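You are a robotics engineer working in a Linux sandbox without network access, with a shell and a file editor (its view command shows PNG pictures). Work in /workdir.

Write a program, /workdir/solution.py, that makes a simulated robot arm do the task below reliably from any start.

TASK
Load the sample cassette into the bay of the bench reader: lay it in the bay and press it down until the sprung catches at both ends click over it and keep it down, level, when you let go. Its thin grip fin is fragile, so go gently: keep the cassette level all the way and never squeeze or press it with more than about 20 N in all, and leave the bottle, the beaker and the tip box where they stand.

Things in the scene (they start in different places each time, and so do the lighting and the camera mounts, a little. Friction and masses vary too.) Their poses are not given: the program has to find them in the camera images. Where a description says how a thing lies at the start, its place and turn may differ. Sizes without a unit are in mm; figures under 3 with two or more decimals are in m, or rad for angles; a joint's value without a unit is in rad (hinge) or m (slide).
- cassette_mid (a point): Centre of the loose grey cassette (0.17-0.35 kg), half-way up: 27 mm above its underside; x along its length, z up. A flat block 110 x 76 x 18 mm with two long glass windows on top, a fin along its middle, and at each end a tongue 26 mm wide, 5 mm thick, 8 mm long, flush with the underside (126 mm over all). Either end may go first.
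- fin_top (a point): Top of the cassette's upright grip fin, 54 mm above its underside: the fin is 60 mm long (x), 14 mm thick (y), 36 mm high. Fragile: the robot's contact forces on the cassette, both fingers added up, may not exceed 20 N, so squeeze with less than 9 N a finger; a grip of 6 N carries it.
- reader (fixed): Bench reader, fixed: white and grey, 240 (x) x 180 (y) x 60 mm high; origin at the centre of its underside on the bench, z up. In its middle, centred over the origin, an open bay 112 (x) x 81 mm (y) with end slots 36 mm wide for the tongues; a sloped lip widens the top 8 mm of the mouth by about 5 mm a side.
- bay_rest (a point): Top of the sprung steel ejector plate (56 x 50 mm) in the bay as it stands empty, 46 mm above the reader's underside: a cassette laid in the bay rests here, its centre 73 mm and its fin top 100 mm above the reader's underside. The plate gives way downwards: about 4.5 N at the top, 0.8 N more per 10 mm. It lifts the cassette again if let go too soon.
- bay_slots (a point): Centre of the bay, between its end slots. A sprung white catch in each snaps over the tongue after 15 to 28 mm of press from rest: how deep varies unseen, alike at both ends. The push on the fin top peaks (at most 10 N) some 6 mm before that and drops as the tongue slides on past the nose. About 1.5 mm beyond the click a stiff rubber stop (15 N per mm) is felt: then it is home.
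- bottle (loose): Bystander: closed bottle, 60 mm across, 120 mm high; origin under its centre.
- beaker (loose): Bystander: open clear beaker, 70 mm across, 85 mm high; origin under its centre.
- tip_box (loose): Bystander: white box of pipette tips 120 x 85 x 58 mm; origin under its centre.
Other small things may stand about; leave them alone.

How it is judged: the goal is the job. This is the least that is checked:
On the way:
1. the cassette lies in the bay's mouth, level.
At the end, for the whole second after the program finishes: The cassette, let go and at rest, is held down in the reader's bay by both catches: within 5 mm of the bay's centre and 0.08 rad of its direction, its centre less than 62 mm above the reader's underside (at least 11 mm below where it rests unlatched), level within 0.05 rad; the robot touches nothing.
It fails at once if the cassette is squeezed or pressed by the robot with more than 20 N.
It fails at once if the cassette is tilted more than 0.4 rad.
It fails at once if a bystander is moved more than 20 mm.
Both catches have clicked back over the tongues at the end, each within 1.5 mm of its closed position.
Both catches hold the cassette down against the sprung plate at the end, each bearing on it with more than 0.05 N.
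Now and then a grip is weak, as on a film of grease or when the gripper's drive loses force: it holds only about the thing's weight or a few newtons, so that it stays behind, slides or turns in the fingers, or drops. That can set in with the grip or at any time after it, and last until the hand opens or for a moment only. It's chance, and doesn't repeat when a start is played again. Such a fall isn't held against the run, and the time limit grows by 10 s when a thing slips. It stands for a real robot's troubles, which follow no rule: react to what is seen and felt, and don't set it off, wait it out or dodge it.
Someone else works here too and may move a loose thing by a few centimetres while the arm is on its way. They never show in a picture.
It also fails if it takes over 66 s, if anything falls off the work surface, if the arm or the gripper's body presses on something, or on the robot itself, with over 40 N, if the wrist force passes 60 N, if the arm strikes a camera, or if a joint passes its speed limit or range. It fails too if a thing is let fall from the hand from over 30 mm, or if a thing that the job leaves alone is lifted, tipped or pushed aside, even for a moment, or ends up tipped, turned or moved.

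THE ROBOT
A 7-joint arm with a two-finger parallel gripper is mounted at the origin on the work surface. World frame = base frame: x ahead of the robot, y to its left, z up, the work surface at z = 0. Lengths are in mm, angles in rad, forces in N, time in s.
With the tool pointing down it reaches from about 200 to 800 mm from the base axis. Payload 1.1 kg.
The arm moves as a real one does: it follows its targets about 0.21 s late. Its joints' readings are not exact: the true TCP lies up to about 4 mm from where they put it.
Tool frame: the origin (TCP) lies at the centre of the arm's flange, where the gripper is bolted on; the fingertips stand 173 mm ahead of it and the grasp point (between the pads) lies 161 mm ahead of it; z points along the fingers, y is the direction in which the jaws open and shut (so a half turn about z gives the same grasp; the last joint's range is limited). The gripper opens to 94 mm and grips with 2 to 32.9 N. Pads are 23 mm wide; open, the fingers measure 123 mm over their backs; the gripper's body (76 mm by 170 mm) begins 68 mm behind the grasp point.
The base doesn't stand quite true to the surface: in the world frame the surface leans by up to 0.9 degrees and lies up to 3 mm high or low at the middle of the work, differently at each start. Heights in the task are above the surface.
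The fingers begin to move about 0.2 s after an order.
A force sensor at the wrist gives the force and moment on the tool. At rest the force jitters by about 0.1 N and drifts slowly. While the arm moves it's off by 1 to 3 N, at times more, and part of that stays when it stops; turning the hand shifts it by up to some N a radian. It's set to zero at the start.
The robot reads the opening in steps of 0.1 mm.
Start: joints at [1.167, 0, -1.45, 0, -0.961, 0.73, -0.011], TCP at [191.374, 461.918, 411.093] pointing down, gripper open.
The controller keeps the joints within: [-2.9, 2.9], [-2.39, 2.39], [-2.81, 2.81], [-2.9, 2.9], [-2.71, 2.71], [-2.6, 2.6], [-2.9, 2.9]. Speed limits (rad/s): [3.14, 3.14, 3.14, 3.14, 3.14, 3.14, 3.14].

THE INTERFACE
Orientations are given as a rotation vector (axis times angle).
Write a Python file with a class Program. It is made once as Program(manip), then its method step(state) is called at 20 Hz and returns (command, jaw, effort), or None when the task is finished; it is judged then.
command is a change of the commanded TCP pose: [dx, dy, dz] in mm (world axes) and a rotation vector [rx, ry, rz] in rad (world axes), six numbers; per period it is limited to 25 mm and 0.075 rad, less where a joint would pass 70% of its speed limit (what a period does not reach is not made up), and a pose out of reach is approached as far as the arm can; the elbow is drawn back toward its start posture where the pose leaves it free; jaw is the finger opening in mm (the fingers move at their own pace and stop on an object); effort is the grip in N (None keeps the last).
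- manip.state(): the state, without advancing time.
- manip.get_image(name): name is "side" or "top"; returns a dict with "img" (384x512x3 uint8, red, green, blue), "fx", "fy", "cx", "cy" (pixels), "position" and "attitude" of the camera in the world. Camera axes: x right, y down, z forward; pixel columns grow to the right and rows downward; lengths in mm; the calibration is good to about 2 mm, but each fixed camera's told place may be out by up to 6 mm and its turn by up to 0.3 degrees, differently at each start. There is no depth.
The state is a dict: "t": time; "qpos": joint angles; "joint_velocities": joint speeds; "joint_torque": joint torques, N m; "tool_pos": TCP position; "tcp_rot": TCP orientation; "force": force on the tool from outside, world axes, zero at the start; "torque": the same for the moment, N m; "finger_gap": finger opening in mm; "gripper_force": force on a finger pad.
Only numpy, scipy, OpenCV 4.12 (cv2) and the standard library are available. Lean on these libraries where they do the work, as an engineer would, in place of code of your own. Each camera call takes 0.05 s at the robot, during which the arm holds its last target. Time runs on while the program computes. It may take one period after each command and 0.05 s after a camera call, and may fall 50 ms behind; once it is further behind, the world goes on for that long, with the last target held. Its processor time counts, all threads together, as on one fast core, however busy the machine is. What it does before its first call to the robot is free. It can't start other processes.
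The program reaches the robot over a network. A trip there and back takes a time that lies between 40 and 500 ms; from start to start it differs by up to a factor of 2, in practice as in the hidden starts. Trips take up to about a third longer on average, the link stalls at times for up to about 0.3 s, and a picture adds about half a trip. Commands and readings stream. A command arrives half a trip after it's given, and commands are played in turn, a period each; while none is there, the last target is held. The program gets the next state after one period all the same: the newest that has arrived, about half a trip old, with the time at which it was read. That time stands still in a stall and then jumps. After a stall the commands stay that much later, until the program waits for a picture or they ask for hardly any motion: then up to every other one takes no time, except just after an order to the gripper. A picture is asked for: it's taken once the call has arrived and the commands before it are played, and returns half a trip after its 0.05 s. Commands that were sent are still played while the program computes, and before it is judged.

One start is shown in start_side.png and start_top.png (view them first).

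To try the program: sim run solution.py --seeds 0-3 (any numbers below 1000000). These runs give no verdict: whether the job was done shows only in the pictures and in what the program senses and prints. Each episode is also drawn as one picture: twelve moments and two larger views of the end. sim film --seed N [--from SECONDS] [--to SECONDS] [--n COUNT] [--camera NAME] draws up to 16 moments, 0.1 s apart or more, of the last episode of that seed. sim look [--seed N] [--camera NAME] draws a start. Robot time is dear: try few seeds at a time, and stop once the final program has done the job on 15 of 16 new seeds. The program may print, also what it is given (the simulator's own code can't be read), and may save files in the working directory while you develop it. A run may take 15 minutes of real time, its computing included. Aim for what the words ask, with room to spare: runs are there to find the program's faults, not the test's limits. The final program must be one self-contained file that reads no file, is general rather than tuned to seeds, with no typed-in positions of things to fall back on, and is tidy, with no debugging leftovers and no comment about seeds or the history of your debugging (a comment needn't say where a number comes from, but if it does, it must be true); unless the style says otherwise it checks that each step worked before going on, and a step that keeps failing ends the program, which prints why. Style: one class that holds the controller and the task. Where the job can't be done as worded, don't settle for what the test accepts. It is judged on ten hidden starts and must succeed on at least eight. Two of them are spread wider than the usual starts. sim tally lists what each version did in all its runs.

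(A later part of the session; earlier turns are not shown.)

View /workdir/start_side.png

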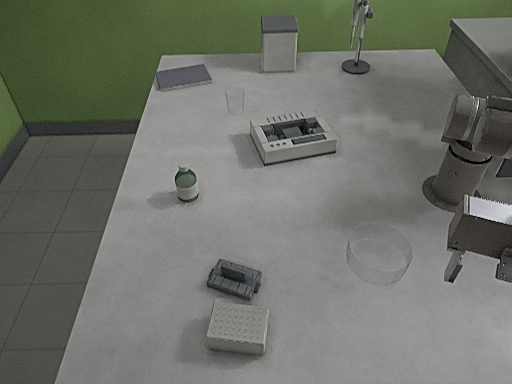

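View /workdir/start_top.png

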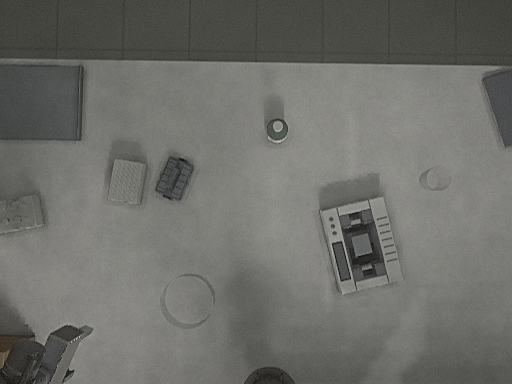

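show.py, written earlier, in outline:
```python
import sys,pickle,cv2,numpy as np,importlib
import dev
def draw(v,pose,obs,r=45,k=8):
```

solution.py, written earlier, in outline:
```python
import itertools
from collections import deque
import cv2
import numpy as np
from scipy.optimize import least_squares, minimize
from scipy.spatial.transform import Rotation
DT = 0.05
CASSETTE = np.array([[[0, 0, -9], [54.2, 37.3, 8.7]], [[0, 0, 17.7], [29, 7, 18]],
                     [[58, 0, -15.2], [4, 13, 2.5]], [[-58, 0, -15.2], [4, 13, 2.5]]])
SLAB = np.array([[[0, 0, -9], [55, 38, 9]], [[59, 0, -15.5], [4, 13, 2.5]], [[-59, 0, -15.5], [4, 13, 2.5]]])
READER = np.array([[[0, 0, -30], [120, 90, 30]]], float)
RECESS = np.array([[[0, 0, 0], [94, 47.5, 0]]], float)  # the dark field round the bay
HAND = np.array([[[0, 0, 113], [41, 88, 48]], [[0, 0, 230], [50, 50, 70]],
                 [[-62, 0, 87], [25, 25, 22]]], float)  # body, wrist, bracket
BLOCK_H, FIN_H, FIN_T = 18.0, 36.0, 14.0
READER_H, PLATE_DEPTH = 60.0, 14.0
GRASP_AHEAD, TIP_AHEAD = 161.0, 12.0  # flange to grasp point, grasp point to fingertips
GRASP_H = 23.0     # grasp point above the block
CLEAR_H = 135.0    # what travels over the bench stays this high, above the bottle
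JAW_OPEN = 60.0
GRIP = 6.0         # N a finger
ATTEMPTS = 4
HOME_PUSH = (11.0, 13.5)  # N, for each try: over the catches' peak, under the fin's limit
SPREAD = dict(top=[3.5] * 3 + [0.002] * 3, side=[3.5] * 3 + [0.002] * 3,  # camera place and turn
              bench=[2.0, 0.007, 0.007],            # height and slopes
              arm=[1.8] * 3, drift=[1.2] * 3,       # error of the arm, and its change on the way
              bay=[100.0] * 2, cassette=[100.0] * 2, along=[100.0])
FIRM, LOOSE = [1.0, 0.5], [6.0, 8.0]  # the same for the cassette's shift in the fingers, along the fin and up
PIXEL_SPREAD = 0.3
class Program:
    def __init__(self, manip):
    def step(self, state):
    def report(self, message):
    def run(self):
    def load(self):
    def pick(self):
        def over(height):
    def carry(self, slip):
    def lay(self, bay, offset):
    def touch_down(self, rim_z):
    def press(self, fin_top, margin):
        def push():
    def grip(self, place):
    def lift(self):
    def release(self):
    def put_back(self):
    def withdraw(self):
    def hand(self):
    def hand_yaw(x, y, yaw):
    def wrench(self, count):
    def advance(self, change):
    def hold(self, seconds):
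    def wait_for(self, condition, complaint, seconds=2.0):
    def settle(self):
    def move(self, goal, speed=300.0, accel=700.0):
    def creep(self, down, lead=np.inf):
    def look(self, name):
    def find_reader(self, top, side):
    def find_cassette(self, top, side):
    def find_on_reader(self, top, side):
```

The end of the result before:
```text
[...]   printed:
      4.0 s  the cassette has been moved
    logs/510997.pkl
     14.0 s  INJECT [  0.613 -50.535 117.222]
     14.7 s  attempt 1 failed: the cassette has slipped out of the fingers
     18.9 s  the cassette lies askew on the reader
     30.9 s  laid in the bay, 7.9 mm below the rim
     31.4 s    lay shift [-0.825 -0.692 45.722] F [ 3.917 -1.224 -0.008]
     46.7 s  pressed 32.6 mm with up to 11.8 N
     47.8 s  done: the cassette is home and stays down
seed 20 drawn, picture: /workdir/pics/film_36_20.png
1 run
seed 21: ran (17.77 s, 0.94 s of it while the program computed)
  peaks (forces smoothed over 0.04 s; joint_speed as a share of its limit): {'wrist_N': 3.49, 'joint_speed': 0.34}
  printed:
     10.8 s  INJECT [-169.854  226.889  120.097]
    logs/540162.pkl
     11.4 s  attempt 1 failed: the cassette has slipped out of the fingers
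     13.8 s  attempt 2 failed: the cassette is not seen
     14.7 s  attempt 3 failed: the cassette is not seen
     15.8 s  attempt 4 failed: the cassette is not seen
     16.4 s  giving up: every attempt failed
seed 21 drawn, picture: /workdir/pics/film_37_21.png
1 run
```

```bash
cd /workdir; python3 - <<'E'
import pickle,cv2,numpy as np
R=[]
for n in ('510997','540162'):
    d=pickle.load(open(f'logs/{n}.pkl','rb'));p=d['pics']
    i=[k for k,x in enumerate(p) if x[1]=='top'][1]
    R.append(cv2.resize(np.hstack([p[i][2],p[i+1][2]])[...,::-1],None,fx=1.6,fy=1.6,interpolation=cv2.INTER_CUBIC))
cv2.imwrite('a.png',np.vstack(R))
E
```

View /workdir/a.png

View /workdir/pics/film_36_20.png

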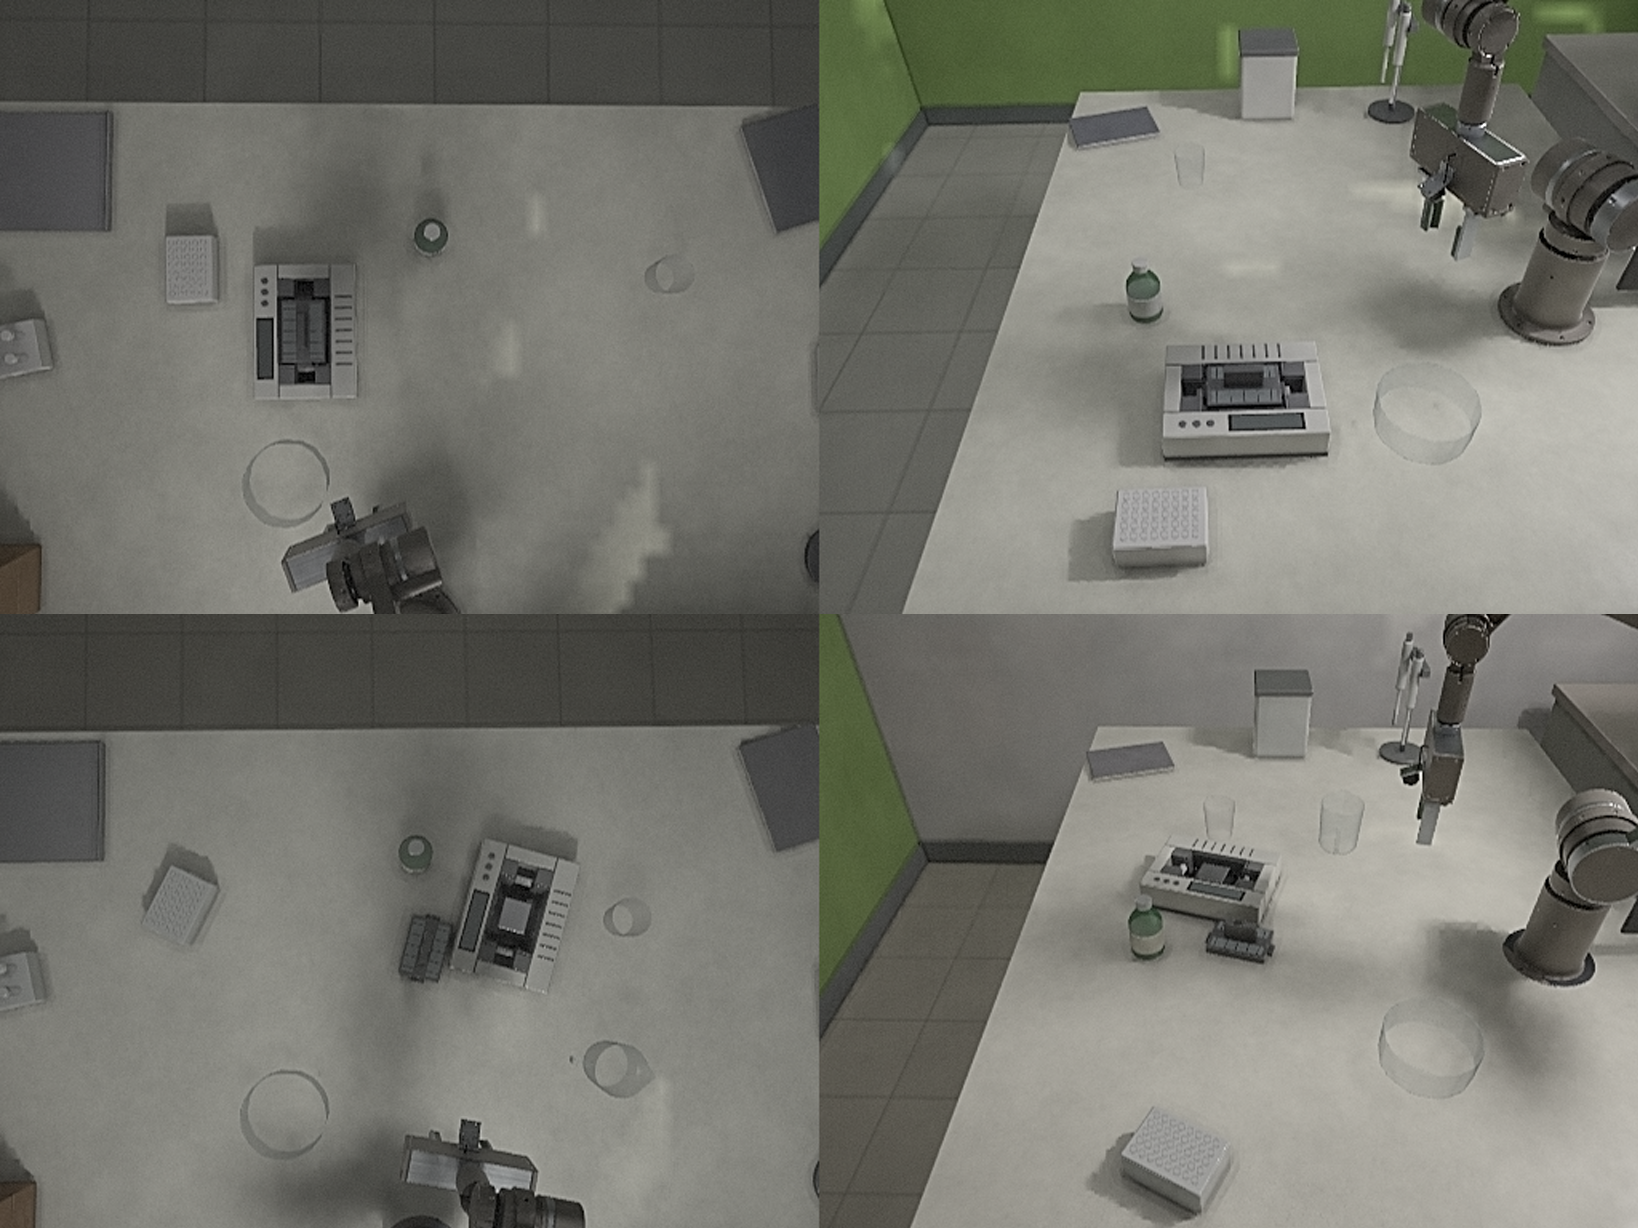

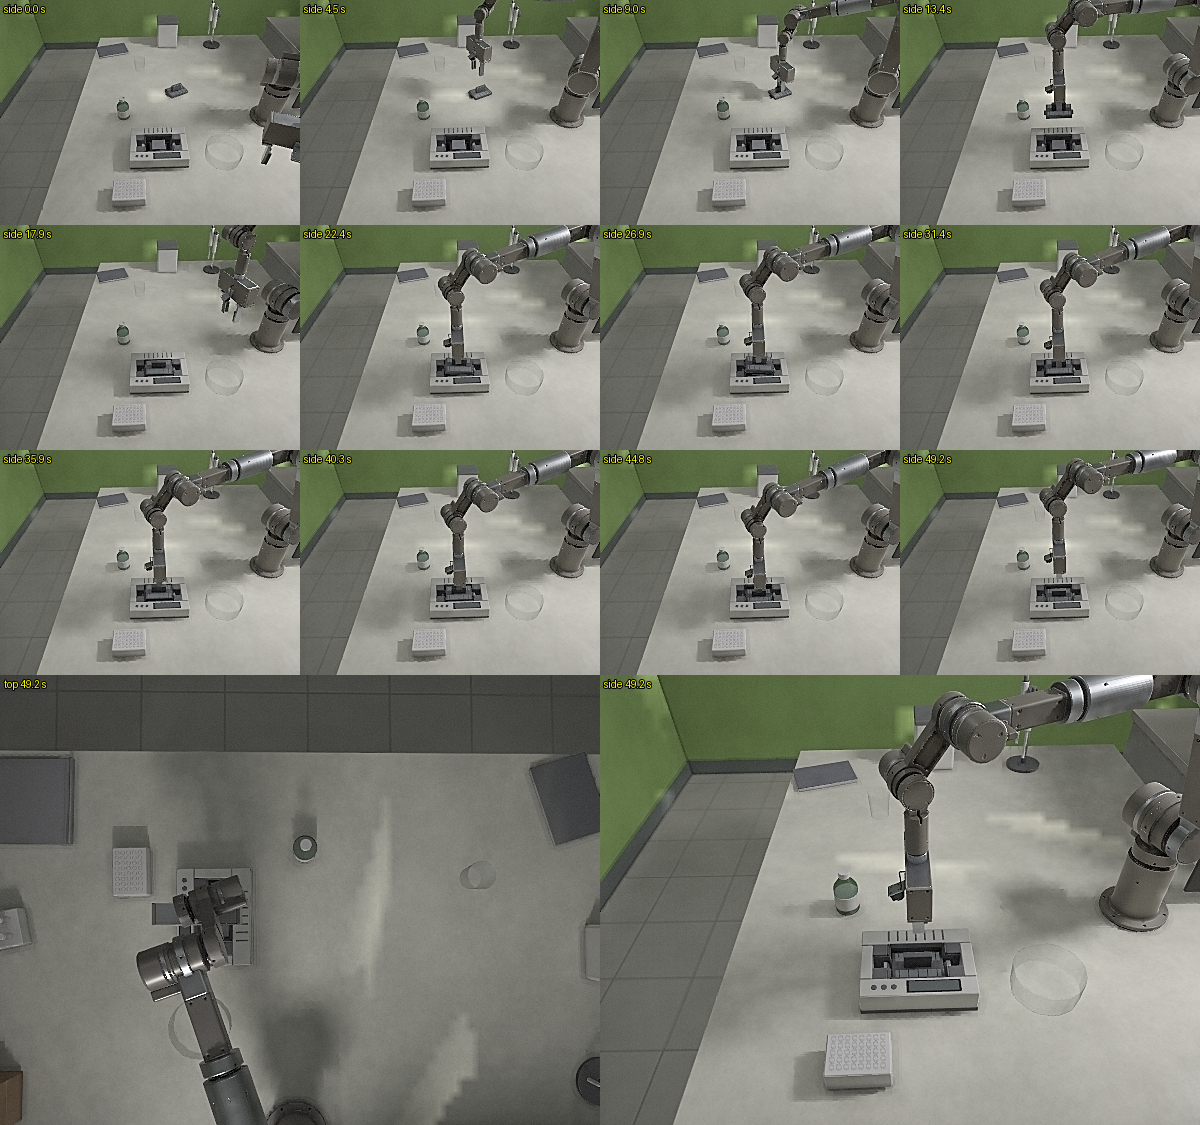

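```bash
cd /workdir; cat > t6.py <<'E'
from show import *
import solution
Q=solution.Program(None);os_=Q.search
def srch(*a,**k):
    r=os_(*a,**k);print('   ',a[2],'->',r[0],round(r[1],2));return r
A=[]
for n in sys.argv[1].split(','):
  d=pickle.load(open(f'logs/{n}.pkl','rb'));V={k:Q.prepare(v) for k,v in d['views'].items()};Q.views=V
  Q.search=os_;Q.reader=Q.find_reader(**V);Q.search=srch;p=d['pics'];print(n,Q.reader[0])
  i=[k for k,x in enumerate(p) if x[1]=='top'][1]
  W={x[1]:Q.prepare(dict(V[x[1]],img=x[2])) for x in p[i:i+2]}
  print('on reader',Q.find_on_reader(**W))
  try:print('bench',Q.find_cassette(**W))
  except RuntimeError as e:print(e)
  row=[]
  for k in W:
    c=np.round(Q.project(V[k],Q.reader[0][:3])).astype(int)
    for im in (W[k]['img'],Q.changes(W[k],V[k])['img']): row.append(cv2.resize(im[c[1]-65:c[1]+65,c[0]-65:c[0]+65,::-1],(390,390),interpolation=cv2.INTER_CUBIC))
  A.append(np.hstack(row))
cv2.imwrite('a.png',np.vstack(A))
E
python3 t6.py 510997,540162,514484,524194,507204,495083
```

View /workdir/a.png

```text
510997 [540.3   197.217  60.      0.014   0.   ]
    [536. 200.  71.   0.   0.] -> [547.91  202.648  71.      0.009   0.   ] 0.51
    [556.    204.     71.      0.262   0.   ] -> [550.384 202.312  71.      0.271   0.   ] 0.33
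    [554.1   206.9    71.      0.009   0.   ] -> [540.813 202.106  71.      0.009   0.   ] 0.24
on reader [ 7.439  4.659 16.931 -0.005]
    [118.19  700.252  18.      0.      0.   ] -> [126.727 687.388  18.     -0.13    0.   ] 0.0
    [114.19  196.252  18.      0.393   0.   ] -> [130.372 184.403  18.      0.318   0.   ] 0.01
    [ 86.19  700.252  18.      0.      0.   ] -> [ 94.229 687.401  18.     -0.13    0.   ] 0.0
    [706.19  244.252  18.     -1.571   0.   ] -> [697.982 241.935  18.     -1.409   0.   ] 0.05
    [134.19  188.252  18.     -1.178   0.   ] -> [148.011 187.514  18.     -1.277   0.   ] 0.01
the cassette is not seen
540162 [ 619.642 -171.98    60.      -0.288    0.   ]
    [ 704.    -160.      71.       1.309    0.   ] -> [ 704.802 -161.462   71.       1.283    0.   ] 0.19
    [ 564.    -136.      71.      -0.262    0.   ] -> [ 566.608 -138.704   71.      -0.31     0.   ] 0.22
on reader None
    [  72.585 -229.165   18.      -1.309    0.   ] -> [  82.258 -286.899   18.      -1.113    0.   ] 0.01
    [  72.585 -185.165   18.       1.44     0.   ] -> [ 111.25  -109.814   18.       1.35     0.   ] 0.03
    [  68.585 -209.165   18.      -1.309    0.   ] -> [  69.951 -214.333   18.      -1.551    0.   ] 0.01
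    [  96.585 -237.165   18.       0.131    0.   ] -> [ 137.748 -248.85    18.      -0.841    0.   ] 0.01
    [  80.585 -253.165   18.      -1.309    0.   ] -> [  96.943 -316.8     18.      -1.626    0.   ] 0.03
the cassette is not seen
514484 [551.293 286.336  60.      0.189   0.   ]
    [492.   280.    71.    -1.44   0.  ] -> [491.068 277.793  71.     -1.481   0.   ] 0.15
    [604.    328.     71.     -1.309   0.   ] -> [602.814 326.006  71.     -1.386   0.   ] 0.14
on reader None
    [  82.829 -218.174   18.      -1.309    0.   ] -> [  81.039 -232.738   18.      -1.589    0.   ] 0.02
    [  94.829 -198.174   18.       0.262    0.   ] -> [  96.683 -251.997   18.       0.224    0.   ] 0.01
    [ 146.829 -146.174   18.       1.047    0.   ] -> [150.599 -97.073  18.      0.782   0.   ] 0.01
    [174.829 -98.174  18.      1.047   0.   ] -> [201.026 -62.173  18.      0.956   0.   ] 0.01
    [ 470.829 -238.174   18.       0.654    0.   ] -> [ 451.024 -222.147   18.       0.62     0.   ] 0.53
    [ 456.195 -231.973   18.       0.62     0.   ] -> [ 451.912 -234.736   18.       0.615    0.   ] 0.41
bench (array([ 451.912, -234.736,   18.   ,    0.615,    0.   ]), array([ 451.024, -222.147,   18.   ,    0.62 ,    0.   ]))
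524194 [ 495.711 -164.49    60.      -0.092    0.   ]
    [ 492. -160.   71.    0.    0.] -> [ 495.022 -159.95    71.       0.09     0.   ] 0.02
    [ 368. -140.   71.    0.    0.] -> [ 363.389 -147.631   71.      -0.006    0.   ] 0.02
on reader None
    [458.354 292.819  18.      0.393   0.   ] -> [453.669 292.054  18.      0.451   0.   ] 0.63
    [447.316 303.234  18.      0.451   0.   ] -> [448.866 305.171  18.      0.456   0.   ] 0.55
    [478.354 300.819  18.      0.393   0.   ] -> [453.661 292.072  18.      0.453   0.   ] 0.63
    [447.307 303.252  18.      0.453   0.   ] -> [448.751 304.996  18.      0.453   0.   ] 0.55
    [438.354 284.819  18.      0.393   0.   ] -> [453.622 292.076  18.      0.452   0.   ] 0.63
    [447.268 303.256  18.      0.452   0.   ] -> [448.642 305.052  18.      0.453   0.   ] 0.55
    [106.354 208.819  18.     -0.524   0.   ] -> [125.694 200.698  18.     -0.683   0.   ] 0.03
    [130.354 176.819  18.     -1.047   0.   ] -> [119.415 201.812  18.     -0.783   0.   ] 0.02
bench (array([448.751, 304.996,  18.   ,   0.453,   0.   ]), array([453.661, 292.072,  18.   ,   0.453,   0.   ]))
507204 [530.259 255.035  60.      0.312   0.   ]
    [528.    252.     71.      0.262   0.   ] -> [525.758 254.719  71.      0.315   0.   ] 0.44
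    [552.    236.     71.     -1.178   0.   ] -> [549.826 235.056  71.     -1.254   0.   ] 0.32
    [530.204 247.25   71.      0.315   0.   ] -> [536.989 248.492  71.      0.315   0.   ] 0.31
on reader [-4.469  0.107  8.818  0.004]
    [104.446 664.531  18.      0.      0.   ] -> [113.691 650.1    18.     -0.13    0.   ] 0.0
    [100.446 688.531  18.     -0.524   0.   ] -> [109.383 674.854  18.     -0.654   0.   ] 0.0
    [ 84.446 668.531  18.      0.      0.   ] -> [ 93.334 654.229  18.     -0.13    0.   ] 0.0
    [124.446 668.531  18.      0.131   0.   ] -> [133.967 654.225  18.      0.001   0.   ] 0.0
    [120.446 648.531  18.     -1.571   0.   ] -> [130.114 633.584  18.     -1.701   0.   ] 0.0
the cassette is not seen
495083 [517.555 279.147  60.      0.06    0.   ]
    [516.    276.     71.      0.131   0.   ] -> [525.056 279.258  71.      0.058   0.   ] 0.45
    [596.   248.    71.    -1.44   0.  ] -> [599.512 255.361  71.     -1.494   0.   ] 0.25
    [525.411 286.276  71.      0.058   0.   ] -> [525.064 290.338  71.      0.058   0.   ] 0.35
on reader [ 7.621  1.226  5.896 -0.002]
    [116.355 699.018  18.      0.      0.   ] -> [125.554 686.901  18.     -0.13    0.   ] 0.0
    [676.355 335.018  18.     -1.571   0.   ] -> [675.603 326.251  18.     -1.496   0.   ] 0.06
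    [ 92.355 195.018  18.     -1.178   0.   ] -> [ 76.686 208.317  18.     -0.849   0.   ] 0.01
    [ 80.355 699.018  18.      0.      0.   ] -> [ 88.991 686.922  18.     -0.13    0.   ] 0.0
    [684.355 263.018  18.     -1.571   0.   ] -> [679.733 273.138  18.     -1.535   0.   ] 0.03
the cassette is not seen
```

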